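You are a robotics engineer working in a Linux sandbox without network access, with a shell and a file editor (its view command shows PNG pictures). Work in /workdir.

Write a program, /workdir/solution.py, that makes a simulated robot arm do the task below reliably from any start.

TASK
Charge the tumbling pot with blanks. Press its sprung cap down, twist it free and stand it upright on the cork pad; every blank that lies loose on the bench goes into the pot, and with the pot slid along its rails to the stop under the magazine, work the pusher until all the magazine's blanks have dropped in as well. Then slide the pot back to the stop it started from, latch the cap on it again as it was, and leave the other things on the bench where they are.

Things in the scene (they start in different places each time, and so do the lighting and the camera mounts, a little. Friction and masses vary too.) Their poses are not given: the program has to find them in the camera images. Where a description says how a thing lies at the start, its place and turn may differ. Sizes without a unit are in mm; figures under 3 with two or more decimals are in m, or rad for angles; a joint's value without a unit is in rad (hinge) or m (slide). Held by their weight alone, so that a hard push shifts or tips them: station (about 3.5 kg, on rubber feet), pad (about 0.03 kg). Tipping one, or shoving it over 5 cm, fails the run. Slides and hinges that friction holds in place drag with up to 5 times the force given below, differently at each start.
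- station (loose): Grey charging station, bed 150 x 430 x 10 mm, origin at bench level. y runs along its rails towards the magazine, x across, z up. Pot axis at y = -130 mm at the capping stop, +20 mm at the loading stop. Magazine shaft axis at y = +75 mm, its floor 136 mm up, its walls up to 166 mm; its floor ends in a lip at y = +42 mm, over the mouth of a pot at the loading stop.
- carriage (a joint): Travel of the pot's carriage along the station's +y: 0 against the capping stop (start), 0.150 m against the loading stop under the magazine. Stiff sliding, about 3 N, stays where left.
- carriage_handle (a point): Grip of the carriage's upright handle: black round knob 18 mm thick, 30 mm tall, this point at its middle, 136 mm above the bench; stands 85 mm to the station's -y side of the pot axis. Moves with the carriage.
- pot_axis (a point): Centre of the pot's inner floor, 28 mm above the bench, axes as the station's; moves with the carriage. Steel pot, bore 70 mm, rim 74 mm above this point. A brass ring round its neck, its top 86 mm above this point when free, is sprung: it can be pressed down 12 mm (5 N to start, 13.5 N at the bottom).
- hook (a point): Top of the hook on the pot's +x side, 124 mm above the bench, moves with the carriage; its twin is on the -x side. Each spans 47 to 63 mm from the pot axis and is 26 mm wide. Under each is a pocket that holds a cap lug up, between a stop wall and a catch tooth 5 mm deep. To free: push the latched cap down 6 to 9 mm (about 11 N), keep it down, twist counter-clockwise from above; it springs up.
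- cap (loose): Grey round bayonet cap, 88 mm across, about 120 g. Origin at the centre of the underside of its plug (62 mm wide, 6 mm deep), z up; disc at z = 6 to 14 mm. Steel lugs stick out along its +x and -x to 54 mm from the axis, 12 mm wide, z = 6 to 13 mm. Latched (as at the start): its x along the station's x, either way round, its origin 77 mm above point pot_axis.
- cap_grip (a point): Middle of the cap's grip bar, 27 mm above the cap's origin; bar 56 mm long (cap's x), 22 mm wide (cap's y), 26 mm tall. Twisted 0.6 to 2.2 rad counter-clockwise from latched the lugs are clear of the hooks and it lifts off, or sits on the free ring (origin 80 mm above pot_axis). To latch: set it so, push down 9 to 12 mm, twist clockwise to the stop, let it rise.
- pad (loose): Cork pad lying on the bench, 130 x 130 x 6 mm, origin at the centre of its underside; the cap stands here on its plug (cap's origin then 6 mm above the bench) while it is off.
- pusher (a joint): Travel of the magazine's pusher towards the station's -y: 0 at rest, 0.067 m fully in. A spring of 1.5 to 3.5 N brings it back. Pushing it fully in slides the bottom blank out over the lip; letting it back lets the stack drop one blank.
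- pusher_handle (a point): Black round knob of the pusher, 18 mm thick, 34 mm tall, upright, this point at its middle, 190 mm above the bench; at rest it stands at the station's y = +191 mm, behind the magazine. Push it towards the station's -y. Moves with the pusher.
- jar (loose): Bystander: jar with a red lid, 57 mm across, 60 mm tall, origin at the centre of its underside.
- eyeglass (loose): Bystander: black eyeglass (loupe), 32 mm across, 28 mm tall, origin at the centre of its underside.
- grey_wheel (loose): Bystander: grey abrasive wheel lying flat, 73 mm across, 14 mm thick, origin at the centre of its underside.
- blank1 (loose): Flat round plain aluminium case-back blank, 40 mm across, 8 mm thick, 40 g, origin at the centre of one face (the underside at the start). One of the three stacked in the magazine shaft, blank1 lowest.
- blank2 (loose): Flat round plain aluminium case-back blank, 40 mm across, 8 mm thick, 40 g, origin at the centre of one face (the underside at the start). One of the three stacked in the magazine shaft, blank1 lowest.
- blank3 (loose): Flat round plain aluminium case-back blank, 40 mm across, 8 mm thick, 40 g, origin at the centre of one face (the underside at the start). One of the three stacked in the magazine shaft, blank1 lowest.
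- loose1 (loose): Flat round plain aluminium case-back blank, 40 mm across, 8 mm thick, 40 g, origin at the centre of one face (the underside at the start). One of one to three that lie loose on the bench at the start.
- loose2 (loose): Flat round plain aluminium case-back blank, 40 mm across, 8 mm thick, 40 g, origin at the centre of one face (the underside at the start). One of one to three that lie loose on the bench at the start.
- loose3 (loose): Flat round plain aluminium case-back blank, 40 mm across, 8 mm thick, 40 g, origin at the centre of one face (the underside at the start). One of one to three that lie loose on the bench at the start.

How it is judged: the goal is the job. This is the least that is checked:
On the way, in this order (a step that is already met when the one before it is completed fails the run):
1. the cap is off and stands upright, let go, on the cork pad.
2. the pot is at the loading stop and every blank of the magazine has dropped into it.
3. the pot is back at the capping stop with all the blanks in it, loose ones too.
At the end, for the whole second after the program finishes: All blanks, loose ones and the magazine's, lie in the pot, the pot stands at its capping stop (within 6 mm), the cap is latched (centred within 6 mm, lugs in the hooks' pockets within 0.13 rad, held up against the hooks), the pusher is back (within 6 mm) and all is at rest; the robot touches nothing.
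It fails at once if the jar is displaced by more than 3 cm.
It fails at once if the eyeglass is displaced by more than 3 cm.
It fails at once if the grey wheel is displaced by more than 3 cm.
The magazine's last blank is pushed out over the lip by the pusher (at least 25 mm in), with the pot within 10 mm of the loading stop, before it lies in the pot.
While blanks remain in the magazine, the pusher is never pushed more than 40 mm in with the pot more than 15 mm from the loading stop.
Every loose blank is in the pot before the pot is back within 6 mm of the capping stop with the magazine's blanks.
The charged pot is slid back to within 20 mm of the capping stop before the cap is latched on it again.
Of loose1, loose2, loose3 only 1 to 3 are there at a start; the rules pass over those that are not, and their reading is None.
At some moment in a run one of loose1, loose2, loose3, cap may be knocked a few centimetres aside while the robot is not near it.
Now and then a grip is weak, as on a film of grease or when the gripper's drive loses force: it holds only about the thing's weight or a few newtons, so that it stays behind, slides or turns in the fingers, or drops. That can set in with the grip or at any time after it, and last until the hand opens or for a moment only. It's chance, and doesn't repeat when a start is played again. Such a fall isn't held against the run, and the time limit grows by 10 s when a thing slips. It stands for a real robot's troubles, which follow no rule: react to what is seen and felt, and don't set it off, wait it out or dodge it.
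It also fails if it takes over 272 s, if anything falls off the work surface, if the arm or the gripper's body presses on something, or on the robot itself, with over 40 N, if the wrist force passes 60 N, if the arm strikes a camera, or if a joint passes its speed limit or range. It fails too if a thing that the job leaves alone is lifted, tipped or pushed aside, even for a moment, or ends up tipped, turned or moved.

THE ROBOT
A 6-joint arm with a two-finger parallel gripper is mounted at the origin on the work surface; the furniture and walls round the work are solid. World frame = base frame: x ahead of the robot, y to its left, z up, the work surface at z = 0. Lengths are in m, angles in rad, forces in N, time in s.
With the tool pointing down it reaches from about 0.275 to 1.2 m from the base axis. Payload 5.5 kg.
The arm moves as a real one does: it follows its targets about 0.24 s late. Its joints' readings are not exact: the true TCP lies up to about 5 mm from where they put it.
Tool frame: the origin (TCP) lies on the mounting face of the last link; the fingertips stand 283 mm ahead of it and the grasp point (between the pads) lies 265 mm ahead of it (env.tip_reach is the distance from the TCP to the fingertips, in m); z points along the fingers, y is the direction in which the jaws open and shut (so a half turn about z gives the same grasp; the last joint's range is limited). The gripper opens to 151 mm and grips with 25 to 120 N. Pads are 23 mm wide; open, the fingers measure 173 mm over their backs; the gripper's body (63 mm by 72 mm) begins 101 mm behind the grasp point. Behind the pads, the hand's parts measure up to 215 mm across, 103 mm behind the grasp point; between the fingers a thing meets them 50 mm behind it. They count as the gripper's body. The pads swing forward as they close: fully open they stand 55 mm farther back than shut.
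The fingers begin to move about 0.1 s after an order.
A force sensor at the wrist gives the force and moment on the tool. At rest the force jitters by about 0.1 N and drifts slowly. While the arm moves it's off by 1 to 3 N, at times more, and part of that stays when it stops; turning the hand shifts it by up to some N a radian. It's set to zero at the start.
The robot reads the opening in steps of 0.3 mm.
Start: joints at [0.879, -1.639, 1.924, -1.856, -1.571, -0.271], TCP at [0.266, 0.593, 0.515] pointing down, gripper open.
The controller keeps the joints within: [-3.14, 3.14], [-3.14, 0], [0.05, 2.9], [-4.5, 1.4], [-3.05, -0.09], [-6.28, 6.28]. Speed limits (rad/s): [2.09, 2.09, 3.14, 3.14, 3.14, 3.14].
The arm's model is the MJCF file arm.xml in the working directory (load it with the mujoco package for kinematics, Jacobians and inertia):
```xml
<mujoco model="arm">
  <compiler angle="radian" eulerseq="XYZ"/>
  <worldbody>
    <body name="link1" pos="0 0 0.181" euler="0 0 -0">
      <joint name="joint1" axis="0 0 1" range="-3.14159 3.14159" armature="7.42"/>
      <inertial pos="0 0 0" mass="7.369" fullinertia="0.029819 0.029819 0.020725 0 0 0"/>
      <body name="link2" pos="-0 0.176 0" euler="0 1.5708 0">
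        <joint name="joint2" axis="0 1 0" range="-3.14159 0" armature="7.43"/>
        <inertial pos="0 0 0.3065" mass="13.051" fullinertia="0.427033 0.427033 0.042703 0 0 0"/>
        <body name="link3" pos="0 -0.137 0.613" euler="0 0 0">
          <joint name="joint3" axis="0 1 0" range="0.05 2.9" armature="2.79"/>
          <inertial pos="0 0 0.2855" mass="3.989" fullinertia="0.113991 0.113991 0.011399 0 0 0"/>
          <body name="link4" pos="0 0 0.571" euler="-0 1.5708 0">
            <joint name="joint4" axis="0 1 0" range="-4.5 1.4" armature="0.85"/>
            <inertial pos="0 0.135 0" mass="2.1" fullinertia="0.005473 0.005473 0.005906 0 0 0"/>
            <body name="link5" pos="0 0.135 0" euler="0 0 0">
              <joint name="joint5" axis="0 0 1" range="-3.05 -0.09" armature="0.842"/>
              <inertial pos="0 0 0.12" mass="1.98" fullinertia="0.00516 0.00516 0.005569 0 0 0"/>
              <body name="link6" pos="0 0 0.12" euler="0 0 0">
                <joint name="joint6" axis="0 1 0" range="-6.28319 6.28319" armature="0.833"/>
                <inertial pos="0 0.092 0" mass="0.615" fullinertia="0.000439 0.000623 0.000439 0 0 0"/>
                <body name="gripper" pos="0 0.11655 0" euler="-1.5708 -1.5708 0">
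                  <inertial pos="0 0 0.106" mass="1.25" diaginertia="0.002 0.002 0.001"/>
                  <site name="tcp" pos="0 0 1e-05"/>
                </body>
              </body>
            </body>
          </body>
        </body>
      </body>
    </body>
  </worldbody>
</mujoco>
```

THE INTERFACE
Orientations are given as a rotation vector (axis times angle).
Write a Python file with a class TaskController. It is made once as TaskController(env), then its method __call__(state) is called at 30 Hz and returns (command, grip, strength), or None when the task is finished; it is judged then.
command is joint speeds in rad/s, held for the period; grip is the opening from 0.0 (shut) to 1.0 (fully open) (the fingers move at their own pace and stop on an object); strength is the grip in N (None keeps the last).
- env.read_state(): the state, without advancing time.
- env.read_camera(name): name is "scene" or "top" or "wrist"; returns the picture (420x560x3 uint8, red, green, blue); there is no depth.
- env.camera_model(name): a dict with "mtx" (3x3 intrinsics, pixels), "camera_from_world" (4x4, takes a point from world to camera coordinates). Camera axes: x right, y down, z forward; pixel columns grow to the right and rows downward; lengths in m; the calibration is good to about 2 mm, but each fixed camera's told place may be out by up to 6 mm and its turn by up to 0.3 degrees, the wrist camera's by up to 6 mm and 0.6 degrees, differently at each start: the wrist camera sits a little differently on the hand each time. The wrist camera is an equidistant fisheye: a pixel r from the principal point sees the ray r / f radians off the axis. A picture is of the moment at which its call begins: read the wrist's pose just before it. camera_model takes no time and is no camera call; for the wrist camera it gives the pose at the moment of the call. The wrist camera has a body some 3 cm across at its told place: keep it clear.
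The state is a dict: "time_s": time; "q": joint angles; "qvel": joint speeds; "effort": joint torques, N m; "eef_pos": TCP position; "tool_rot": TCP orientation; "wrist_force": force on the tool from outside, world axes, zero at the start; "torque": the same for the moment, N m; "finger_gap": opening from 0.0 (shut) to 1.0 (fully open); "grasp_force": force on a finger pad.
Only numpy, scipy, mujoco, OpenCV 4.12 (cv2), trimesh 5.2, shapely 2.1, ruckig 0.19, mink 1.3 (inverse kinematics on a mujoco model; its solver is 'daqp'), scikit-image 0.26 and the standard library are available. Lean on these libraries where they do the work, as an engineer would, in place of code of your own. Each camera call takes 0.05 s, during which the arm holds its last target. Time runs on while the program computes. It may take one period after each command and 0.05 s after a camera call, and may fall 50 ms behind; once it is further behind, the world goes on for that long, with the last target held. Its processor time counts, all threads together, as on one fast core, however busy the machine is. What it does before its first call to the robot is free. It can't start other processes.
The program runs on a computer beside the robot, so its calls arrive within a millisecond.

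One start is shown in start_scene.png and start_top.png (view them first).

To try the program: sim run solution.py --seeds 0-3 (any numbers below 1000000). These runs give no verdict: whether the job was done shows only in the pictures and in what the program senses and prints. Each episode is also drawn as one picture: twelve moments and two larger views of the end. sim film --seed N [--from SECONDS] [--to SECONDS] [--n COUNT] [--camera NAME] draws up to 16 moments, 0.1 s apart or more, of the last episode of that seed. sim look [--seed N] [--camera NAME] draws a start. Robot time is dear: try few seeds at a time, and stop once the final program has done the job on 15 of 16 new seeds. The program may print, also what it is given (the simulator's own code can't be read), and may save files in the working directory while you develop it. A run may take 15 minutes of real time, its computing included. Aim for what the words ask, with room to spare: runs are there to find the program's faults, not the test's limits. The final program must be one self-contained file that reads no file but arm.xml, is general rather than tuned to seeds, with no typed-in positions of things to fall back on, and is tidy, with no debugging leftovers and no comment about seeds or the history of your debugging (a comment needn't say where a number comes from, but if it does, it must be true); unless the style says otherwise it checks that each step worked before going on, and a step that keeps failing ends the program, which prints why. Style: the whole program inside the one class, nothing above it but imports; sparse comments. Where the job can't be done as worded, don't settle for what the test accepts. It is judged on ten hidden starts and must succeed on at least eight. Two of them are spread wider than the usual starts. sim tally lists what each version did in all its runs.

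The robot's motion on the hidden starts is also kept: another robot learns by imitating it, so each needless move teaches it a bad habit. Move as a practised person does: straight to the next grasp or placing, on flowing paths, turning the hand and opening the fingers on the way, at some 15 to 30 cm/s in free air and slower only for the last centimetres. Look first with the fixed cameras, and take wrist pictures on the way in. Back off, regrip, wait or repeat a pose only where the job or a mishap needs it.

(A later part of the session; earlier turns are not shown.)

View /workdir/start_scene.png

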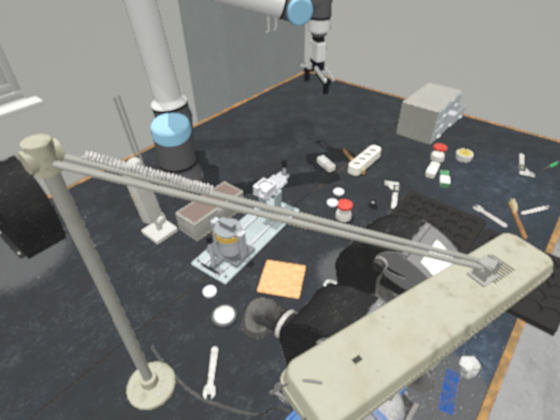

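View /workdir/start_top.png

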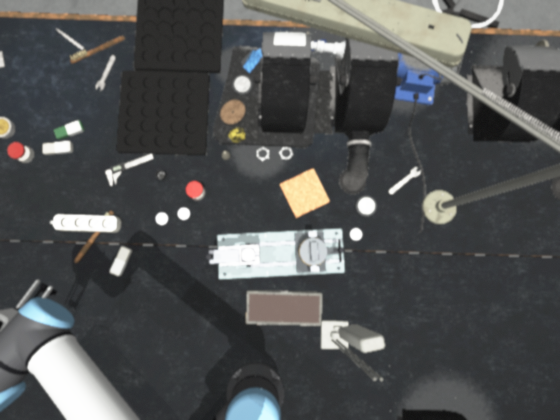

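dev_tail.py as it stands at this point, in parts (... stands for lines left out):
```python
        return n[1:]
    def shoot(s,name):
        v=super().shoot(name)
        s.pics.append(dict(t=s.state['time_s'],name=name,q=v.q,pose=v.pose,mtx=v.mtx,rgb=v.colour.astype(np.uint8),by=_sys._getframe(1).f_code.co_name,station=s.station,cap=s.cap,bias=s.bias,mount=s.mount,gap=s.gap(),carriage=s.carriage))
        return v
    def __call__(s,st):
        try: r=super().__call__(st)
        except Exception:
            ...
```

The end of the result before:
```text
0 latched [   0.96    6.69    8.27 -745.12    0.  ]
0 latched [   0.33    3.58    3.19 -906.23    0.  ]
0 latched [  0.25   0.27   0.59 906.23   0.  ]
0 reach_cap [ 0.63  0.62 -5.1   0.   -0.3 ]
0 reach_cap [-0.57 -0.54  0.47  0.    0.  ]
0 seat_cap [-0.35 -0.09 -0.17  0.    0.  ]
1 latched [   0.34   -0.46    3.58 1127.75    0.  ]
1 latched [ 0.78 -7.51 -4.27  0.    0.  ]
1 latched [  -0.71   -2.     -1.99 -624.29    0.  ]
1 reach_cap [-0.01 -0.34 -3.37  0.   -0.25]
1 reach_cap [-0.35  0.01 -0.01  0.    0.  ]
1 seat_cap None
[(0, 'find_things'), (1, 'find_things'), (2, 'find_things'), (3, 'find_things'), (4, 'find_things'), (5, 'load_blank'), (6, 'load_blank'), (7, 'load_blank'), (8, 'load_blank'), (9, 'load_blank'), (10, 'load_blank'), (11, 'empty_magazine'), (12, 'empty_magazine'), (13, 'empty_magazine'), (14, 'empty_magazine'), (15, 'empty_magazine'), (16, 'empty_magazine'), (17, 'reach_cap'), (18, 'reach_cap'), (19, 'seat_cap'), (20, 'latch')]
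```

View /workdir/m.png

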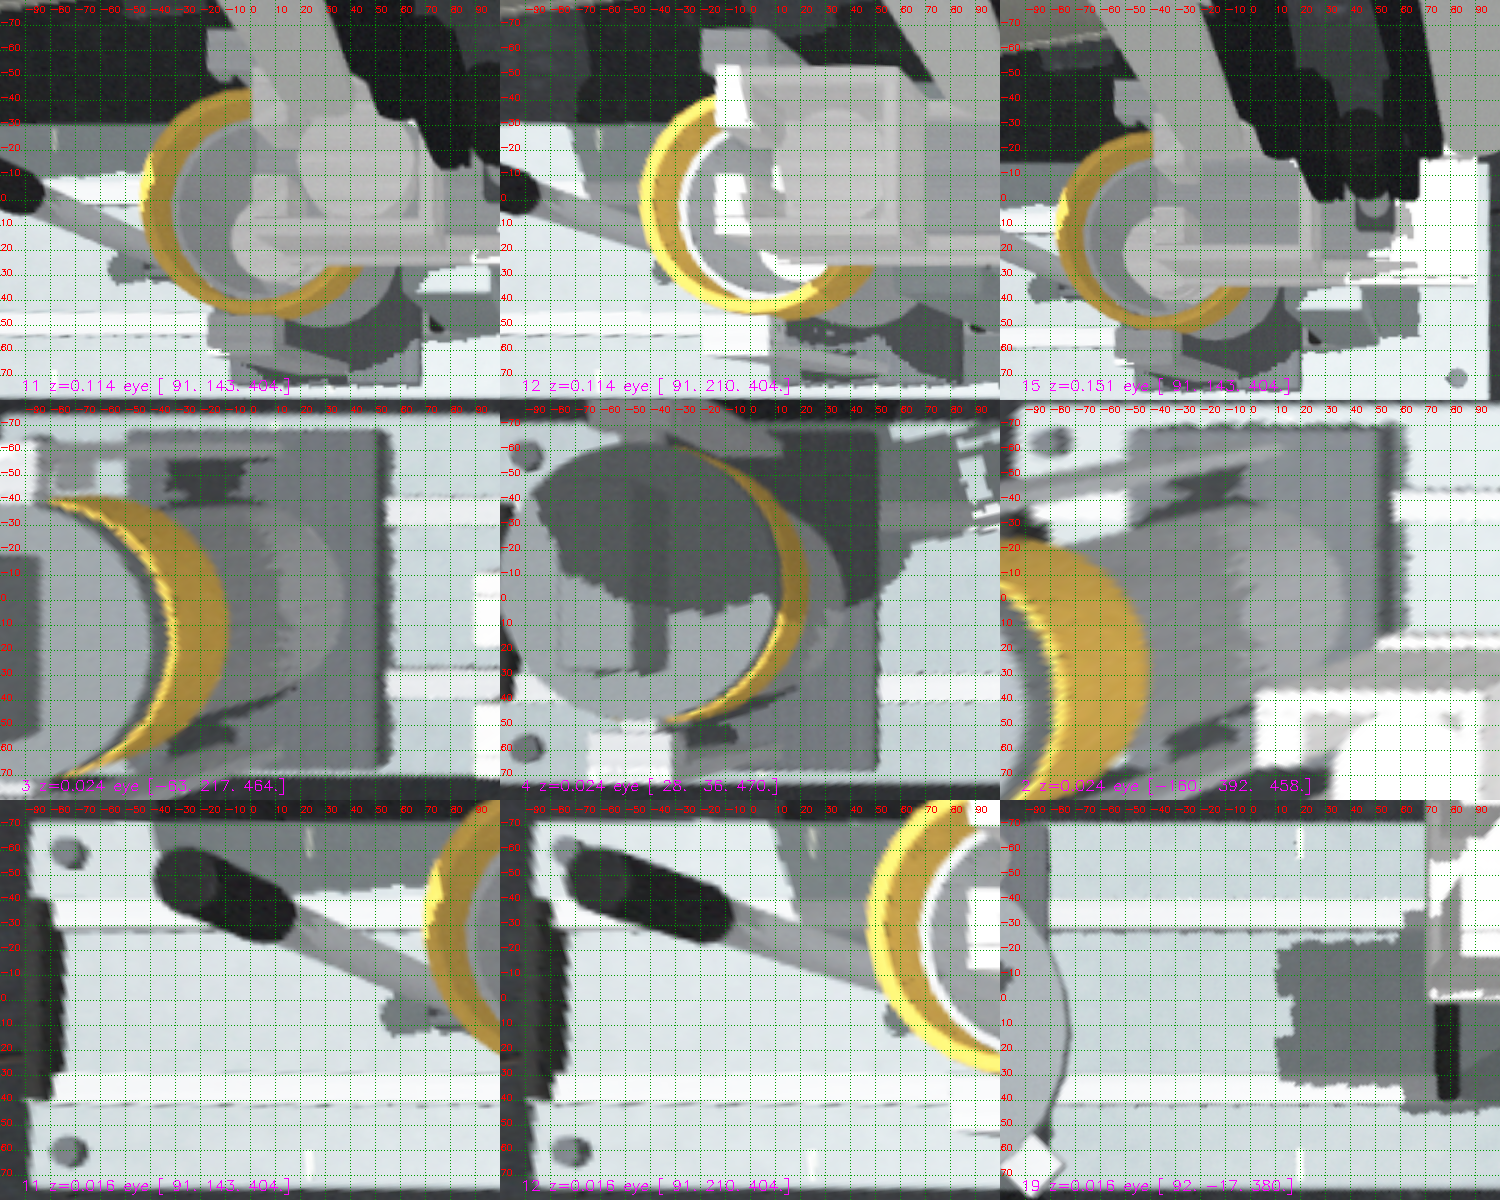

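```bash
cd /workdir; python - <<'E'
from ed import Ed
e=Ed()
e.span("    DT = 1 / 30","    def __call__",'''    DT = 1 / 30
    SERVO_LAG = 0.125
    JOINT_SPEED = 0.8 * np.array([2.09, 2.09, 3.14, 3.14, 3.14, 3.14])
    METRIC = np.array([1, 1, 1, 0.14, 0.3])  # path length per unit of each pose coordinate
    CRUISE, ACCEL = 0.27, 0.7
    STROKE, LINK, GRIP_FORCE, OPEN = 0.151, 0.080, 40.0, 0.046
    TRIES = 6

    BED_Y, POT_Y, HANDLE_Y, SHAFT_Y, PUSHER_Y = -0.030, -0.130, -0.215, 0.075, 0.191
    TRAVEL, PUSH, KNOB, HANDLE_Z, PUSHER_Z = 0.150, 0.067, 0.018, 0.126, 0.182
    LATCHED_Z, FREE_Z, PRESSED_Z, RING_Z, PAD_Z = 0.105, 0.108, 0.097, 0.114, 0.006
    CAP_R, CAP_TOP, BAR, TWIST = 0.044, 0.014, 0.022, 0.8
    BLANK_R, BLANK_H, BLANK_OPEN, STACK = 0.020, 0.008, 0.056, 3

    def __init__(self, env):
        cv2.setNumThreads(1)
        self.env = env
        self.model = mujoco.MjModel.from_xml_path("arm.xml")
        self.data = mujoco.MjData(self.model)
        self.blend = np.hanning(12)[1:-1] / np.hanning(12).sum()
        self.state = env.read_state()
        self.q = np.array(self.state["q"])
        self.bias, self.bias_in_use, self.force_zero = np.zeros(6), np.zeros(6), np.zeros(3)
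        self.opening = self.STROKE
        self.queue = deque()
        self.goal = self.smoothed = self.here()
        self.recent = np.tile(self.goal, (len(self.blend), 1))
        self.mount, self.top_shift = None, np.eye(4)
        self.station = self.pad = self.cap = self.clutter = None
        self.carriage = 0.0
        self.blanks = []
        self.job = self.run()

''')
e.span("    # ---- the job","    # ---- frames and kinematics",'''    # ---- the job

    def run(self):
        yield from self.find_things()
        yield from self.uncap()
        yield from self.collect_blanks()
        yield from self.slide_carriage(self.TRAVEL)
        yield from self.empty_magazine()
        yield from self.slide_carriage(0.0)
        yield from self.recap()
        yield from self.move([self.goal + [0, 0, 0.07, 0, 0]], 0.2, 0.1)
        yield from self.settle(0.002)
        print("The pot is charged and capped.")

    def find_things(self):
        """Looks from above, then sharpens the estimates with wrist pictures on the way to the cap."""
        self.calibrate_mount(self.shoot("wrist"))
        top = self.shoot("top")
        self.station = rough = self.find_station(top)
        self.opening = self.OPEN
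        over_cap = self.station_pose(self.POT_Y, 0.19)
        self.plan([over_cap + [0, 0, 0.06, 0, 0], over_cap], bend=0.12)
        yield
        self.map_clutter(top)
        views = []
        for left in (0.48, 0.30, 0.12):
            yield from self.follow(until=left)
            views.append(self.shoot("wrist"))
            self.calibrate_arm(views)
        self.top_shift = self.frame(self.station) @ np.linalg.inv(self.frame(rough))
        top.pose = self.top_shift @ top.pose
        self.clutter.to_map = self.clutter.to_map @ np.linalg.inv(self.top_shift)
        self.cap = self.station_pose(self.POT_Y, self.LATCHED_Z)
        self.plan([self.cap + [0, 0, 0.07, 0, 0], self.cap_grasp()], end_speed=0.03)
        self.pad = self.find_pad(top)
        for view in (top, *views):
            yield
            self.note_blanks(view)
        if not self.blanks:
            raise self.Failure("no loose blank is to be seen")

    def uncap(self):
        for attempt in range(self.TRIES):
            if not (yield from self.take_cap(under_way=attempt == 0)):
                continue
            if self.cap_on_pot() and self.cap_twist() < 0.65 and not (yield from self.twist_cap(self.TWIST)):
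                continue
            if (yield from self.carry_cap(np.array([*self.pad, self.PAD_Z, self.goal[3], 0]), dip=0.02)):
                yield from self.release(self.OPEN)
            if np.linalg.norm(self.cap[:2] - self.pad) < 0.025:
                return
        raise self.Failure("the cap could not be brought to the pad")

    def collect_blanks(self):
        failures = 0
        while self.blanks:
            self.blanks.sort(key=lambda blank: np.linalg.norm(blank[:2] - self.goal[:2]))
            failures = 0 if (yield from self.load_blank(self.blanks[0])) else failures + 1
            if failures == self.TRIES:
                raise self.Failure("a loose blank could not be brought to the pot")

    def load_blank(self, blank):
        on_bench = blank[2] == self.BLANK_H

        def look(view):
            return any(seen is blank for seen in self.note_blanks(view, None if on_bench else blank))

        if not (yield from self.approach(blank, self.blank_grasp, look, self.BLANK_OPEN, not on_bench)):
            yield from self.find_lost_blank(self.blanks.pop(0))
            return False
        if not (yield from self.grip(2 * self.BLANK_R)):
            yield from self.release(self.BLANK_OPEN)
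            return False
        self.blanks.pop(0)
        mouth = self.station_pose(self.POT_Y, self.RING_Z + 0.005)
        if self.goal[4] != 0:
            mouth[3:] = self.goal[3:]
        self.plan(self.route(mouth, 2 * self.BLANK_R, load=(self.BLANK_R, 0.003), dip=0.012), end_speed=0.08)
        if (yield from self.finish(0.003, alarm=lambda: not self.holds(2 * self.BLANK_R))):
            yield from self.find_lost_blank(self.here()[:3])
            return False
        yield from self.release(0.050)
        self.note_blanks(self.shoot("wrist"))
        return True

    def slide_carriage(self, target):
        for _ in range(self.TRIES):
            if (yield from self.take_knob(self.HANDLE_Y + self.carriage, self.HANDLE_Z)):
                yield from self.drag_handle(target)
            self.opening = self.OPEN
            yield from self.wait(5)
            self.track_station(self.shoot("wrist"), self.to_station(self.here())[1] - self.HANDLE_Y)
            if abs(self.carriage - target) < 0.003:
                self.carriage = target
                return
        raise self.Failure("the carriage would not slide to its stop")

    def drag_handle(self, target):
        """Leans on the handle while sliding it, as the rails may drag harder than the station's feet hold."""
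        way = self.frame(self.station)[:3, 1] * np.sign(target - self.carriage)
        end = self.goal + np.r_[way * (abs(target - self.carriage) + 0.0015), 0, 0]
        self.plan([end], 0.13, 0.015)
        lean, drag = 0.0, 0.0
        self.nudge([0, 0, -0.001])
        for _ in range(len(self.queue) + 10):
            resistance = -self.force() @ way
            if (end - self.here())[:3] @ way > 0.005:
                drag += 0.3 * (resistance - drag)
            if not self.holds_firmly(self.KNOB) or resistance > min(drag + 6, 26) + 20 * bool(self.queue and not drag):
                self.halt()
                return
            step = np.clip(lean + 6e-6 * (self.force()[2] - 18), -0.002, 0.002) - lean
            self.nudge([0, 0, step])
            lean += step
            yield

    def empty_magazine(self):
        strokes, gripping = 0, False
        for _ in range(self.STACK + self.TRIES):
            if not gripping:
                gripping = yield from self.take_knob(self.PUSHER_Y, self.PUSHER_Z)
            rest, empty = self.station_pose(self.PUSHER_Y, self.PUSHER_Z), False
            if gripping:
                self.plan([self.station_pose(self.PUSHER_Y - self.PUSH + 0.001, self.PUSHER_Z)], 0.15, 0.03)
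                yield from self.finish(0.0015, stop_dead=True, alarm=self.pusher_trouble)
                if self.holds(self.KNOB) and self.PUSHER_Y - self.to_station(self.here())[1] > self.PUSH - 0.005:
                    strokes += 1
                    empty = strokes >= self.STACK and not self.blank_in_shaft(self.shoot("wrist"))
                self.plan([rest], 0.15, 0.04)
                yield from self.finish(0.0015)
            gripping = gripping and self.holds_firmly(self.KNOB)
            if empty or not gripping:
                yield from self.release(self.OPEN)
            if empty:
                return
        raise self.Failure("the pusher would not empty the magazine")

    def pusher_trouble(self):
        return not self.holds_firmly(self.KNOB) or self.force() @ self.frame(self.station)[:3, 1] > 12

    def recap(self):
        for _ in range(self.TRIES):
            if not (yield from self.take_cap()):
                continue
            seat = self.station_pose(self.POT_Y, self.FREE_Z, self.TWIST)
            if not self.cap_on_pot() and not (yield from self.carry_cap(seat, dip=0.04)):
                continue
            if (yield from self.twist_cap(-0.02)) and (yield from self.let_cap_rise()):
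                return
        raise self.Failure("the cap could not be latched")

    # ---- handling the cap

    def cap_grasp(self):
        return self.cap + [0, 0, self.CAP_TOP + 0.001, 0, 0]

    def cap_on_pot(self):
        return np.linalg.norm((self.cap - self.station_pose(self.POT_Y, self.LATCHED_Z))[:3] * [1, 1, 0.4]) < 0.006

    def cap_twist(self):
        return (self.cap[3] - self.station[2] + 0.5) % np.pi - 0.5

    def take_cap(self, under_way=False):
        def look(view):
            cap = self.find_cap(view, self.cap, 0.08)
            if cap is not None:
                self.cap[:] = cap
            return cap is not None

        if not self.cap_on_pot():
            if not (yield from self.approach(self.cap, self.cap_grasp, look, self.OPEN, self.cap[2] > 0.009)):
                yield from self.find_lost_cap(self.cap)
                return False
        elif not under_way:
            self.opening = self.OPEN
            self.plan(self.route(self.cap_grasp(), self.OPEN), end_speed=0.03)
        if (yield from self.grip(self.BAR)):
            return True
        astray = not self.holds(self.BAR)
        yield from self.release(self.OPEN)
        if astray:
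            yield from self.find_lost_cap(self.cap)
        return False

    def carry_cap(self, place, dip):
        """Sets the cap down at the place; if it gets lost on the way, finds it again and returns False."""
        hang = np.array([0, 0, self.goal[2] - self.cap[2], 0, 0])
        rise = self.RING_Z + 0.04 - self.cap[2] if self.cap_on_pot() else 0.03
        self.cap = None
        self.plan(self.route(place + hang, self.BAR, (0.054, 0.018), rise, dip), end_speed=0.025)
        lost = yield from self.follow(until=0.04, alarm=lambda: not self.holds(self.BAR))
        if not lost:
            slid = self.cap_slide(self.shoot("wrist"), hang[2])
            self.retarget(-slid)
            hang[2] -= slid[2]
            lost = yield from self.follow(until=0.01, alarm=lambda: not self.holds(self.BAR))
        if not lost:
            yield from self.finish(0.001, stop_dead=True, alarm=lambda: self.force()[2] > 7)
        if lost or not self.holds(self.BAR):
            yield from self.find_lost_cap(self.here())
            return False
        self.cap = np.r_[place[:2], self.goal[2] - hang[2], place[3:]]
        return True

    def twist_cap(self, twist):
        """Presses the gripped cap down on the pot and turns it to the twist given."""
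        hang, turn = self.goal[2] - self.cap[2], twist - self.cap_twist()
        self.plan([self.goal + [0, 0, self.PRESSED_Z - self.cap[2], 0, 0]], 0.025, 0.015)
        if (yield from self.finish(0.0015, stop_dead=True, alarm=lambda: self.force()[2] > 16)):
            yield from self.move([self.goal + [0, 0, 0.0008, 0, 0]], 0.02)
        self.cap[2] = self.goal[2] - hang
        torque = self.state["torque"][2]

        def trouble():
            return (not self.holds_firmly(self.BAR) or abs(self.state["torque"][2] - torque) > 0.7
                    or np.linalg.norm(self.force()) > 30)

        self.plan([self.goal + [0, 0, 0, turn, 0]], 0.15, 0.1 if turn > 0 else 0.02)
        yield from self.finish(0.02 if turn > 0 else 0.002, stop_dead=True, alarm=trouble)
        if abs(self.goal[3] - self.cap[3] - turn) < 0.035 and self.holds_firmly(self.BAR):
            self.cap[3] = self.goal[3]
            return True
        yield from self.wait(4)
        # A bar that lags behind the hand wedges the fingers apart.
        lag = np.clip((self.gap() - self.BAR) / 0.025, 0, 0.6) * np.sign(turn)
        self.cap[2:4] = self.FREE_Z, self.here()[3] - lag
        yield from self.release(self.OPEN)
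        return False

    def let_cap_rise(self):
        """Lets the cap up into the hooks' pockets; True if they take over the spring's force there."""
        pressed = self.goal[2]
        self.plan([self.goal + [0, 0, self.LATCHED_Z - self.PRESSED_Z + 0.0005, 0, 0]], 0.025, 0.012)
        yield from self.finish(0.0004, stop_dead=True, alarm=lambda: self.force()[2] < -3)
        yield from self.wait(2)
        latched = self.force()[2] < 2.5 and self.here()[2] - pressed > 0.004
        self.cap[2] = self.LATCHED_Z if latched else self.FREE_Z
        yield from self.release(self.OPEN)
        return latched

    # ---- gripping

    def approach(self, thing, grasp, look, opening, gently):
        """Sets off for grasp(), and corrects the way as look(picture) updates the thing's place."""
        def set_off():
            self.plan(self.route(grasp(), opening, dip=0.05, ground=0.07), end_speed=0.025, creep=0.025 * gently)

        self.opening = opening
        set_off()
        seen = False
        for left in (0.13, 0.035):
            yield from self.follow(until=left + 0.025 * gently)
            while self.path_left() > 0.05 and not self.in_view(thing):
                yield
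            before = thing.copy()
            if look(self.shoot("wrist")):
                seen = True
                if np.linalg.norm((thing - before) * self.METRIC[:len(thing)]) < 0.008:
                    self.retarget(thing - before)
                else:
                    set_off()
        if not seen:
            self.queue.clear()
        return seen

    def take_knob(self, y, z):
        self.opening = self.OPEN
        self.plan(self.route(self.station_pose(y, z), self.OPEN), end_speed=0.05)
        return (yield from self.grip(self.KNOB))

    def grip(self, width):
        """Finishes the approach under way and closes the fingers; tells whether they hold the width."""
        if (yield from self.finish(0.002, stop_dead=True, alarm=lambda: self.force()[2] > 8 and self.path_left() < 0.05)):
            self.plan([self.goal + [0, 0, 0.003, 0, 0]], 0.03)
            yield from self.finish(0.001)
        self.opening = 0.0
        readings = []
        for _ in range(3):
            yield
            readings.append(self.state["wrist_force"])
        self.force_zero = np.mean(readings, axis=0)
        for _ in range(20):
            before = self.gap()
            yield
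            if abs(self.gap() - before) < 0.0005 and (self.state["grasp_force"] > 20 or before < 0.002):
                break
        return self.holds_firmly(width)

    def release(self, opening):
        self.opening = opening
        for _ in range(20):
            yield
            if self.gap() > opening - 0.012 and self.state["grasp_force"] < 1:
                break

    def blank_grasp(self):
        """The hand pose at the next blank that keeps clear of its neighbours with the least turning."""
        blank = self.blanks[0]
        turns, tilts = np.meshgrid(np.linspace(-1.7, 1.7, 19), [0, 0.22, -0.22])
        poses = np.zeros((turns.size, 5))
        poses[:, 3], poses[:, 4] = self.station[2] + turns.ravel(), tilts.ravel()
        poses[:, :3] = blank - [0, 0, self.BLANK_H + 0.0005]
        poses[:, 2] += 0.010 * np.abs(poses[:, 4])
        points = self.hand_points(poses, self.BLANK_OPEN)
        spread, top = self.surroundings(points)
        room = np.where(top > blank[2] - self.BLANK_H + 0.001, np.maximum(spread, points[..., 2:] - top), 1)
        crowding = (np.clip(1 - room.min(axis=1) / 0.016, 0, 2) ** 2).sum(axis=1)
        turning = np.abs(turns.ravel()) + 0.5 * np.abs(poses[:, 3] - self.goal[3])
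        return poses[np.argmin(crowding + 0.04 * turning + 1.5 * np.abs(poses[:, 4]))]

    def gap(self):
        return self.state["finger_gap"] * self.STROKE

    def holds(self, width):
        return -0.007 < self.gap() - width < 0.002

    def holds_firmly(self, width):
        return self.holds(width) and self.state["grasp_force"] > 0.4 * self.GRIP_FORCE

    def force(self):
        return self.state["wrist_force"] - self.force_zero

    # ---- mishaps

    def search(self, place, look, thorough=True):
        """Looks for a lost thing from where the hand is, then from higher up round the place."""
        self.opening = self.BLANK_OPEN
        yield from self.settle(0.002)
        yield from self.wait(6)
        if look(self.shoot("wrist")):
            return True
        for offset in ((-0.07, 0), (-0.18, 0.1), (0.05, -0.1)) if thorough else ():
            over = np.array([*(place[:2] + offset), 0.24, self.station[2], 0])
            reach = np.linalg.norm(over[:2])
            over[:2] *= np.clip(reach, 0.38, 0.72) / reach
            self.plan(self.route(over, self.opening, dip=0), end_speed=0.1)
            yield from self.finish(0.005)
            if look(self.shoot("wrist")) or look(self.shoot("top")):
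                return True
        return False

    def find_lost_blank(self, place):
        known = len(self.blanks)
        off_axis = np.linalg.norm(place[:2] - self.station_pose(self.POT_Y, 0)[:2])

        def look(view):
            self.note_blanks(view, place)
            return len(self.blanks) > known

        found = yield from self.search(place, look, thorough=off_axis > 0.012)
        if not found and off_axis > 0.05:
            raise self.Failure("a loose blank is lost")

    def find_lost_cap(self, place):
        def look(view):
            seat = self.station_pose(self.POT_Y + self.carriage, self.FREE_Z, self.TWIST)
            self.cap = self.find_cap(view, seat, 0.03) if view.fisheye else None
            if self.cap is None:
                self.cap = self.find_cap(view, np.r_[place[:2], self.PAD_Z, seat[3:]], 0.16)
            elif self.cap_on_pot():
                self.cap[:3] = seat[:3]
            return self.cap is not None

        if not (yield from self.search(place, look)):
            raise self.Failure("the cap is lost")

''')
e.span("    def servo(self):","    def lengths",'''    def servo(self):
        """Smooths the queued path and leads it by the arm's lag."""
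        if self.queue:
            self.goal = self.queue.popleft()
        self.recent = np.vstack([self.recent[1:], self.goal])
        before, self.smoothed = self.smoothed, self.blend @ self.recent
        self.bias_in_use += 0.15 * (self.bias - self.bias_in_use)
        target = self.joints_for(self.smoothed + (self.smoothed - before) * self.SERVO_LAG / self.DT)
        speeds = (target - self.q) / self.DT
        speeds /= max(1.0, np.max(np.abs(speeds) / self.JOINT_SPEED))
        self.q = self.q + speeds * self.DT
        return speeds

    def halt(self):
        self.queue.clear()
        self.goal = np.r_[self.here()[:4], self.goal[4]]
        self.recent[:] = self.goal

    def nudge(self, step):
        step = np.r_[step, 0, 0]
        self.goal, self.smoothed, self.recent = self.goal + step, self.smoothed + step, self.recent + step
        self.queue = deque(pose + step for pose in self.queue)

    def path_left(self):
        return self.lengths(np.vstack([self.goal, *self.queue]))[-1]

''')
e.rep("end_speed=None, bend=0.04):","end_speed=None, bend=0.04, creep=0.0):")
e.rep("max(along[-1] - done - 0.15 * end_speed, 0)","max(along[-1] - done - creep - 0.15 * end_speed, 0)")
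e.rep("        while done < along[-1]:","        while done <= along[-1]:")
e.span("    def follow(self","    @staticmethod\n    def wait",'''    def follow(self, until=0.0, alarm=None):
        """Runs until so much of the path is left; True if the alarm cut it short."""
        while self.queue and self.path_left() >= until:
            if alarm and alarm():
                self.queue.clear()
                return True
            yield
        return False

    def move(self, corners, speed, end_speed=None):
        self.plan(corners, speed, end_speed)
        yield from self.follow()

    def finish(self, within, alarm=None, stop_dead=False):
        """Runs until the hand has come to the path's end; True if the alarm cut it short."""
        for _ in range(len(self.queue) + 15):
            if alarm and alarm():
                self.queue.clear()
                if stop_dead:
                    self.halt()
                return True
            if not self.queue and np.linalg.norm((self.here() - self.goal) * self.METRIC) < within:
                break
            yield
        return False

''')
e.s=e.s.replace("self.settle(","self.finish(").replace("self.fixed_shift","self.top_shift")
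e.span("        boxes = [(0, self.BED_Y","        boxes = np.array(boxes)",'''        boxes = [(0, self.BED_Y, 0.075, 0.215, 0, 0.010), (0, pot, 0.067, 0.050, 0, 0.024),
                 (0.035, self.BED_Y, 0.006, 0.200, 0, 0.016), (-0.035, self.BED_Y, 0.006, 0.200, 0, 0.016),
                 (0, pot, 0, 0, 0.046, self.RING_Z), (0, pot, 0.063, 0.013, 0, 0.124),
                 (0, handle, 0, 0, 0.009, 0.151), (0, 0.105, 0.036, 0.066, 0, 0.166),
                 (0, 0.18, 0.022, 0.024, 0, 0.160), (0, self.PUSHER_Y, 0, 0, 0.009, 0.207),
                 (*self.to_station(np.r_[self.pad, 0])[:2], 0, 0, 0.065, self.PAD_Z)]
        boxes += [(*self.to_station(blank)[:2], 0, 0, self.BLANK_R, blank[2]) for blank in self.blanks[1:]]
        if self.cap is not None:
            x, y, z = self.to_station(self.cap)
            boxes += [(x, y, 0, 0, 0.05, z + self.CAP_TOP), (x, y, 0, 0, 0.03, z + 0.04)]
''')
e.rep('''        chord = end[:2] - start[:2]
''','''        chord = end[:2] - start[:2]
        if np.linalg.norm(chord) < 0.006 and abs(end[3] - start[3]) < 0.3 and start[2] < end[2] + 0.02:
            return [end + [0, 0, ground / 2, 0, 0], end]
        if self.queue:
            rise = -0.03
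''')
e.rep('''        if name != "wrist":
''','''        if name == "top":
''')
e.rep('''    def flatten(self''','''    def in_view(self, place):
        """Whether the wrist camera sees the place and its surroundings, clear of the fingers."""
        pose = self.tool(self.state["q"] + self.bias) @ self.mount
        x, y, z = (place[:3] - pose[:3, 3]) @ pose[:3, :3]
        return abs(x) < 0.7 * z and -0.7 * z + 0.08 < y < 0.15 * z

    def flatten(self''')
e.rep('''    def find_edges(self''','''    def contrasts(self, image, outlines, apart):
        """The relative fall in brightness across each point of many projected outlines."""
        across = (outlines[:, 1] - outlines[:, 0])[..., ::-1] * [-1, 1]
        across *= apart / np.linalg.norm(across, axis=-1, keepdims=True)
        left, right = (self.sample(image, outlines[:, 0] + side * across) for side in (-1, 1))
        return (left - right) / (left + right + 20)

    def find_edges(self''')
e.span("        drawn = self.project(view, links - shifts","        hand = np.concatenate",'''        falls = self.contrasts(view.grey, self.project(view, links - shifts, told), 3.5)
        start = shifts[np.clip(falls, 0, 0.3).sum(axis=1).argmax(), 0, 0]
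''')
e.rep('''    # ---- finding things
''','''    def track_station(self, view, carriage):
        """Measures the station's place afresh, and the carriage's by the pot's brass ring."""
        eye = self.to_station(view.pose[:3, 3])
        bed = self.bed_outline(eye)
        station, miss = self.fit([view.grey], lambda x: [self.project(view, self.apply(self.frame(x), bed))],
                                 self.station, (0.008, 0.008, 0.02), (12, 6, 3))
        if np.mean(miss < 1) > 0.2:
            self.station = station
        outer, inner = self.circle(0.045, self.RING_Z, 60), self.circle(0.0405, self.RING_Z, 60)[::-1]
        near = outer[0, :, :2] @ (eye[:2] - [0, self.POT_Y + carriage]) > 0.045 ** 2
        ring = np.concatenate([outer[:, ~near], inner[:, near]], axis=1) + [0, self.POT_Y, 0]
        brass = np.maximum(self.warmth(view.colour) - 0.1, 0) * 200

        def drawn(travel):
            return self.project(view, self.apply(self.frame(self.station), ring + [0, travel, 0]))

        travels = np.arange(-0.004, self.TRAVEL + 0.005, 0.002)
        falls = self.contrasts(brass, np.stack([drawn(travel) for travel in travels]), 2)
        travel, miss = self.fit([brass], lambda x: [drawn(x[0])], [travels[falls.sum(axis=1).argmax()]], [0.003], (3, 2))
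        if np.mean(miss < 1.5) < 0.15:
            raise self.Failure("the pot is not to be seen on its rails")
        self.carriage = travel[0]

    # ---- finding things

    @staticmethod
    def warmth(colour):
        """Near zero for steel and grey paint, well above it for cork and brass."""
        return (colour[..., 0] - colour[..., 2]) / (colour[..., 0] + colour[..., 2] + 20)
''')
e.s=e.s[:e.s.index("    def find_blanks(self")]+'''    def find_discs(self, view, centre, half, contrast):
        """Centres of the blank-sized pale discs on the level plane round about the centre."""
        votes, grid = self.ring_votes(view, view.grey, centre, half, self.BLANK_R, 4 * contrast)
        votes = cv2.GaussianBlur(votes, (0, 0), 1)
        peaks = (votes > 0.55) & (votes == cv2.dilate(votes, np.ones((15, 15), np.uint8)))
        ring, discs = self.circle(self.BLANK_R, 0, 32), []
        for spot in grid[peaks][np.argsort(-votes[peaks])][:10]:
            heights = spot[2] - 0.004 * (ring[0] @ (view.pose[:3, 3] - spot) > 0)
            x, miss = self.fit([view.grey], lambda x: [self.project(view, ring * x[2] + np.c_[[x[:2]] * 32, heights])],
                               (*spot[:2], 1), (0.004, 0.004, 0.15), (4, 3), contrast)
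            place = np.r_[x[:2], spot[2]]
            face = self.disc_shades(view, place)
            pixel = np.linalg.norm(place - view.pose[:3, 3]) / view.mtx[0, 0]
            is_round = np.mean(miss * pixel < 0.0017) > 0.75 and abs(x[2] - 1) * self.BLANK_R < 0.001 + pixel
            if is_round and face.min() > 0.35 * face.max() and all(np.linalg.norm(place - d) > 0.02 for d in discs):
                discs.append(place)
        return discs

    def disc_shades(self, view, place):
        spots = self.circle(self.BLANK_R, 0, 16)[:1] * [[[0.1]], [[0.4]], [[0.7]]]
        return self.sample(view.grey, self.project(view, place + spots))

    def note_blanks(self, view, fallen_at=None):
        """Brings the list of loose blanks up to date with a picture; returns those it shows."""
        def on_bed(place):
            x, y, _ = self.to_station(place)
            return abs(x) < 0.085 and abs(y - self.BED_Y) < 0.225

        discs = self.find_discs(view, self.station_pose(self.BED_Y, self.BLANK_H), (0.28, 0.55), 0.12)
        discs = [disc for disc in discs if not on_bed(disc)]
        if fallen_at is not None and view.fisheye:
            faint = self.find_discs(view, np.r_[fallen_at[:2], 0.02], (0.16, 0.16), 0.02)
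            discs += [disc for disc in faint if on_bed(disc) and not self.seen_in_pot(view, disc)]
        discs = [self.resting_place(view, disc) for disc in discs]
        shown = []
        for disc in discs:
            shade = self.disc_shades(view, disc).mean()
            same = [b for b in self.blanks if np.linalg.norm(b - disc) < 0.025] or [
                b for b in self.blanks if np.linalg.norm(b - disc) < 0.12
                and self.disc_shades(view, b).max() < 0.6 * shade]
            if same:
                same[0][:] = disc
            else:
                self.blanks.append(disc)
                self.unmap(disc, 0.036)
            shown.append(same[0] if same else disc)
        return shown

    @staticmethod
    def along_ray(view, place, z):
        eye = view.pose[:3, 3]
        return np.r_[eye[:2] + (place[:2] - eye[:2]) * (z - eye[2]) / (place[2] - eye[2]), z]

    def seen_in_pot(self, view, place):
        mouth = self.station_pose(self.POT_Y + self.carriage, self.RING_Z)[:3]
        return np.linalg.norm(self.along_ray(view, place, self.RING_Z) - mouth) < 0.045

    def resting_place(self, view, disc):
        """Moves a blank seen in a picture along its ray onto whatever it lies on."""
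        spread, top = self.surroundings(disc[None, None])
        under = top[(spread[0, 0] < 0) & (top < 0.03) & (top != self.BLANK_H)]
        return self.along_ray(view, disc, under.max(initial=0) + self.BLANK_H)

    def blank_in_shaft(self, view):
        """Whether a blank rides on the tongue of the pusher, which is in."""
        ring = self.circle(self.BLANK_R, 0, 32)
        spots = np.array([(x, self.SHAFT_Y + y, z) for x in np.linspace(-0.003, 0.003, 7)
                          for y in np.linspace(-0.004, 0.004, 9) for z in (0.151, 0.159)])
        drawn = self.project(view, self.apply(self.frame(self.station), ring + spots[:, None, None]))
        return np.mean(self.contrasts(view.grey, drawn, 1.5) > 0.015, axis=1).max() > 0.6

    def cap_outline(self):
        """The rim, then the lugs' and the bar's top edges, in the cap's frame."""
        marks = []
        for s in (1, -1):
            marks += [self.line((s * 0.046, y, 0.013), (s * 0.054, y, 0.013), 4) for y in (-0.006, 0.006)]
            marks += [self.line((s * 0.054, -0.006, 0.013), (s * 0.054, 0.006, 0.013), 4),
                      self.line((s * 0.028, -0.01, 0.04), (s * 0.028, 0.01, 0.04), 4),
                      self.line((-0.026, s * 0.011, 0.04), (0.026, s * 0.011, 0.04), 8)]
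        return self.circle(self.CAP_R, self.CAP_TOP, 60), np.concatenate(marks, axis=1)

    def cap_scores(self, view, outline, poses):
        drawn = np.stack([self.apply(self.frame(pose[[0, 1, 3]]), outline) + [0, 0, pose[2]] for pose in poses])
        falls = np.abs(self.contrasts(view.colour, self.project(view, drawn), 1.2)).max(axis=2)
        return np.clip(falls / 0.12, 0, 1).mean(axis=1)

    def find_cap(self, view, near, half):
        """The cap's pose if it stands round about the pose given, else None."""
        top = [0, 0, self.CAP_TOP]
        votes, grid = self.ring_votes(view, view.colour, near[:3] + top, (half, half), self.CAP_R, 0.4)
        centre = grid.reshape(-1, 3)[cv2.GaussianBlur(votes, (0, 0), 1).argmax()] - top
        rim, marks = self.cap_outline()
        rim[..., 2] -= 0.004 * (rim[0, :, :2] @ (view.pose[:2, 3] - centre[:2]) > self.CAP_R ** 2)
        centre, miss = self.fit([view.colour], lambda x: [self.project(view, rim + x)],
                                centre, (0.004, 0.004, 0.004 if view.fisheye else 0.0001), (6, 3, 2), 0.04)
        face = self.sample(view.colour, self.project(view, centre + rim * [[[0.6, 0.6, 1]], [[0.86, 0.86, 1]]]))
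        if np.mean(miss < 1.2) < 0.45 or np.mean(self.warmth(face) > 0.2) > 0.08:
            return None
        poses = np.array([(*centre, near[3] + turn, 0) for turn in np.linspace(-np.pi / 2, np.pi / 2, 157)])
        return poses[self.cap_scores(view, marks, poses).argmax()]

    def cap_slide(self, view, hang):
        """How far the cap has slid in the fingers from hanging centred so far below them."""
        tool = self.tool(view.q + self.bias)
        held = np.r_[tool[:3, 3] + (self.env.tip_reach + hang) * tool[:3, 2], np.arctan2(tool[1, 0], tool[0, 0])]
        outline = np.concatenate(self.cap_outline(), axis=1)
        outline = outline[:, outline[0, :, 0] > 0.005]
        slides = np.array([(*tool[:2, 0] * along, -down, 0) for down in np.arange(0, 0.022, 0.0015)
                           for along in np.arange(-0.008, 0.0081, 0.0005)])
        scores = self.cap_scores(view, outline, held + slides)
        unmoved = np.linalg.norm(slides, axis=1) < 0.0017
        return slides[scores.argmax(), :3] if scores.max() > scores[unmoved].max() + 0.15 else np.zeros(3)
'''
e.span("        self.clear_map()\n","    def ring_votes",'''        self.measure_map()

    def measure_map(self):
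        solid = cv2.morphologyEx(self.clutter.busy, cv2.MORPH_OPEN, np.ones((3, 3), np.uint8))
        self.clutter.distance = self.clutter.cell * cv2.distanceTransform(1 - solid, cv2.DIST_L2, 5)

    def unmap(self, place, radius):
        """Takes a blank off the clutter map, if it lay there when the map was made."""
        cell = self.apply(self.clutter.to_map, place)[1::-1]
        if self.sample(self.clutter.busy, cell[None, None]).all():
            cv2.circle(self.clutter.busy, [round(c) for c in cell], round(radius / self.clutter.cell), 0, -1)
            self.measure_map()

''')
e.span("        lean, drag = 0.0, 0.0","            step = np.clip(lean",'''        lean, limit = 0.0, 26.0
        self.nudge([0, 0, -0.001])
        for _ in range(len(self.queue) + 10):
            resistance = -self.force() @ way
            if not self.holds_firmly(self.KNOB) or resistance > limit:
                self.halt()
                return
            if 0.005 < (end - self.here())[:3] @ way < 0.02:
                limit += 0.4 * (resistance + 6 - limit)
''')
e.rep('''            self.track_station(self.shoot("wrist"), self.to_station(self.here())[1] - self.HANDLE_Y)''','''            self.track_station(self.shoot("wrist"), self.to_station(self.here())[1] - self.HANDLE_Y)''')
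e.save()
E
cat >> dev_tail.py <<'E'
    def say(s,*a): print('%.1f'%s.state['time_s'],*a)
    def track_station(s,v,c):
        old=s.station.copy(); super().track_station(v,c); s.say('track: moved',((s.station-old)*1e3).round(1),'carriage %.1f hand %.1f'%(s.carriage*1e3,c*1e3))
    def cap_slide(s,v,h):
        r=super().cap_slide(v,h)
        if r.any(): s.say('cap slid',(r*1e3).round(1))
        return r
    def find_lost_blank(s,p):
        s.say('LOST blank at',(s.to_station(p)*1e3).round()); yield from super().find_lost_blank(p); s.say(' blanks',[(s.to_station(b)*1e3).round().tolist() for b in s.blanks])
    def find_lost_cap(s,p):
        s.say('LOST cap at',(s.to_station(p)*1e3).round()); yield from super().find_lost_cap(p); s.say(' cap',(s.to_station(s.cap)*1e3).round(),round(s.cap_twist(),2))
    def grip(s,w):
        r=yield from super().grip(w)
        if not r: s.say('GRIP failed',w,round(s.gap(),4),round(s.state['grasp_force']))
        return r
    def twist_cap(s,w):
        r=yield from super().twist_cap(w)
        if not r: s.say('TWIST failed',round(s.cap_twist(),2))
        return r
    def let_cap_rise(s):
        r=yield from super().let_cap_rise()
        if not r: s.say('RISE failed')
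        return r
    def approach(s,thing,*a):
        b=thing.copy(); r=yield from super().approach(thing,*a)
        if np.linalg.norm((thing-b)[:2])>.004 or not r: s.say('approach: seen',r,'moved',((thing-b)*1e3).round())
        if s.queue and s.queue[-1][4]: s.say('tilted grasp',(s.to_station(thing)*1e3).round(),round(s.queue[-1][3]-s.station[2],2),s.queue[-1][4])
        return r
    def find_things(s):
        yield from super().find_things(); s.say('blanks',[(s.to_station(b)*1e3).round().tolist()[:2] for b in s.blanks],'pad',(s.to_station(np.r_[s.pad,0])*1e3).round()[:2])
    def blank_in_shaft(s,v):
        r=super().blank_in_shaft(v)
        if r: s.say('blank still in shaft')
        return r
E
sed -i "s/cap=s.cap,bias/cap=None if s.cap is None else s.cap.copy(),bias/; s/print('bias',.*/print('weak',[(round(b['st']['time_s'],1),b['w'][1] if len(b['w'])>1 else '') for a,b in zip(s.log,s.log[1:]) if a['st']['grasp_force']>25>b['st']['grasp_force'] and b['open']==0 and a['open']==0],'late',[(round(a['st']['time_s'],1),round(b['st']['time_s']-a['st']['time_s'],2)) for a,b in zip(s.log[1:],s.log[2:]) if b['st']['time_s']-a['st']['time_s']>.09])/" dev_tail.py
./go.sh 2-5
```

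```text
seed 2: ran (51.25 s)
  peaks (forces smoothed over 0.04 s; joint_speed as a share of its limit): {'wrist_N': 34.87, 'joint_speed': 0.34}
  printed:
    tag 419291
    3.0 blanks [[159.0, -351.0], [27.0, 260.0], [-125.0, 360.0]] pad [206. -43.]
    15.3 tilted grasp [ 27. 262.   8.] 0.38 0.22
    29.1 track: moved [-0.4  1.3  2.2] carriage 150.4 hand 151.4
    41.5 track: moved [-0.1  0.1 -1.6] carriage -0.1 hand -0.9
    The pot is charged and capped.
    weak [] late []
seed 3: ran (52.38 s)
  peaks (forces smoothed over 0.04 s; joint_speed as a share of its limit): {'wrist_N': 38.36, 'joint_speed': 0.34}
  printed:
    tag 420647
    3.1 blanks [[86.0, -377.0], [117.0, 334.0], [47.0, 336.0]] pad [206. -43.]
    29.3 track: moved [0.4 0.6 0.3] carriage 149.7 hand 151.0
    41.8 track: moved [ 0.1 -0.3 -0.9] carriage 0.1 hand -1.3
    43.7 approach: seen True moved [-23.  74.  -2.  -0.   0.]
    The pot is charged and capped.
    weak [] late []
seed 4: ran (50.35 s)
  peaks (forces smoothed over 0.04 s; joint_speed as a share of its limit): {'wrist_N': 36.35, 'joint_speed': 0.34}
  printed:
    tag 382599
    3.0 blanks [[57.0, 377.0], [144.0, 254.0], [151.0, -243.0]] pad [203. -91.]
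    28.2 track: moved [0.1 0.9 0.1] carriage 150.1 hand 151.2
    40.8 track: moved [ 0.  -0.2 -0.7] carriage -0.2 hand -1.3
    The pot is charged and capped.
    weak [(6.3, 'carry_cap')] late []
seed 5: ran (50.33 s)
  peaks (forces smoothed over 0.04 s; joint_speed as a share of its limit): {'wrist_N': 37.81, 'joint_speed': 0.34}
  printed:
    tag 411707
    2.6 blanks [[41.0, 280.0], [86.0, -517.0]] pad [ 191. -255.]
    9.7 approach: seen True moved [-2.  7.  0.]
    11.3 LOST blank at [  76. -470.   72.]
    11.8  blanks [[41.0, 280.0, 8.0], [79.0, -465.0, 8.0]]
    25.9 track: moved [ 0.1  0.8 -1.1] carriage 150.5 hand 151.3
    33.0 blank still in shaft
    40.4 track: moved [-0.2 -0.1 -0.6] carriage 0.3 hand -1.3
    The pot is charged and capped.
    weak [(11.1, 'load_blank')] late []
seed 2 drawn, picture: /workdir/pics/film_34_2.png
seed 3 drawn, picture: /workdir/pics/film_34_3.png
seed 4 drawn, picture: /workdir/pics/film_34_4.png
seed 5 drawn, picture: /workdir/pics/film_34_5.png
4 run
```

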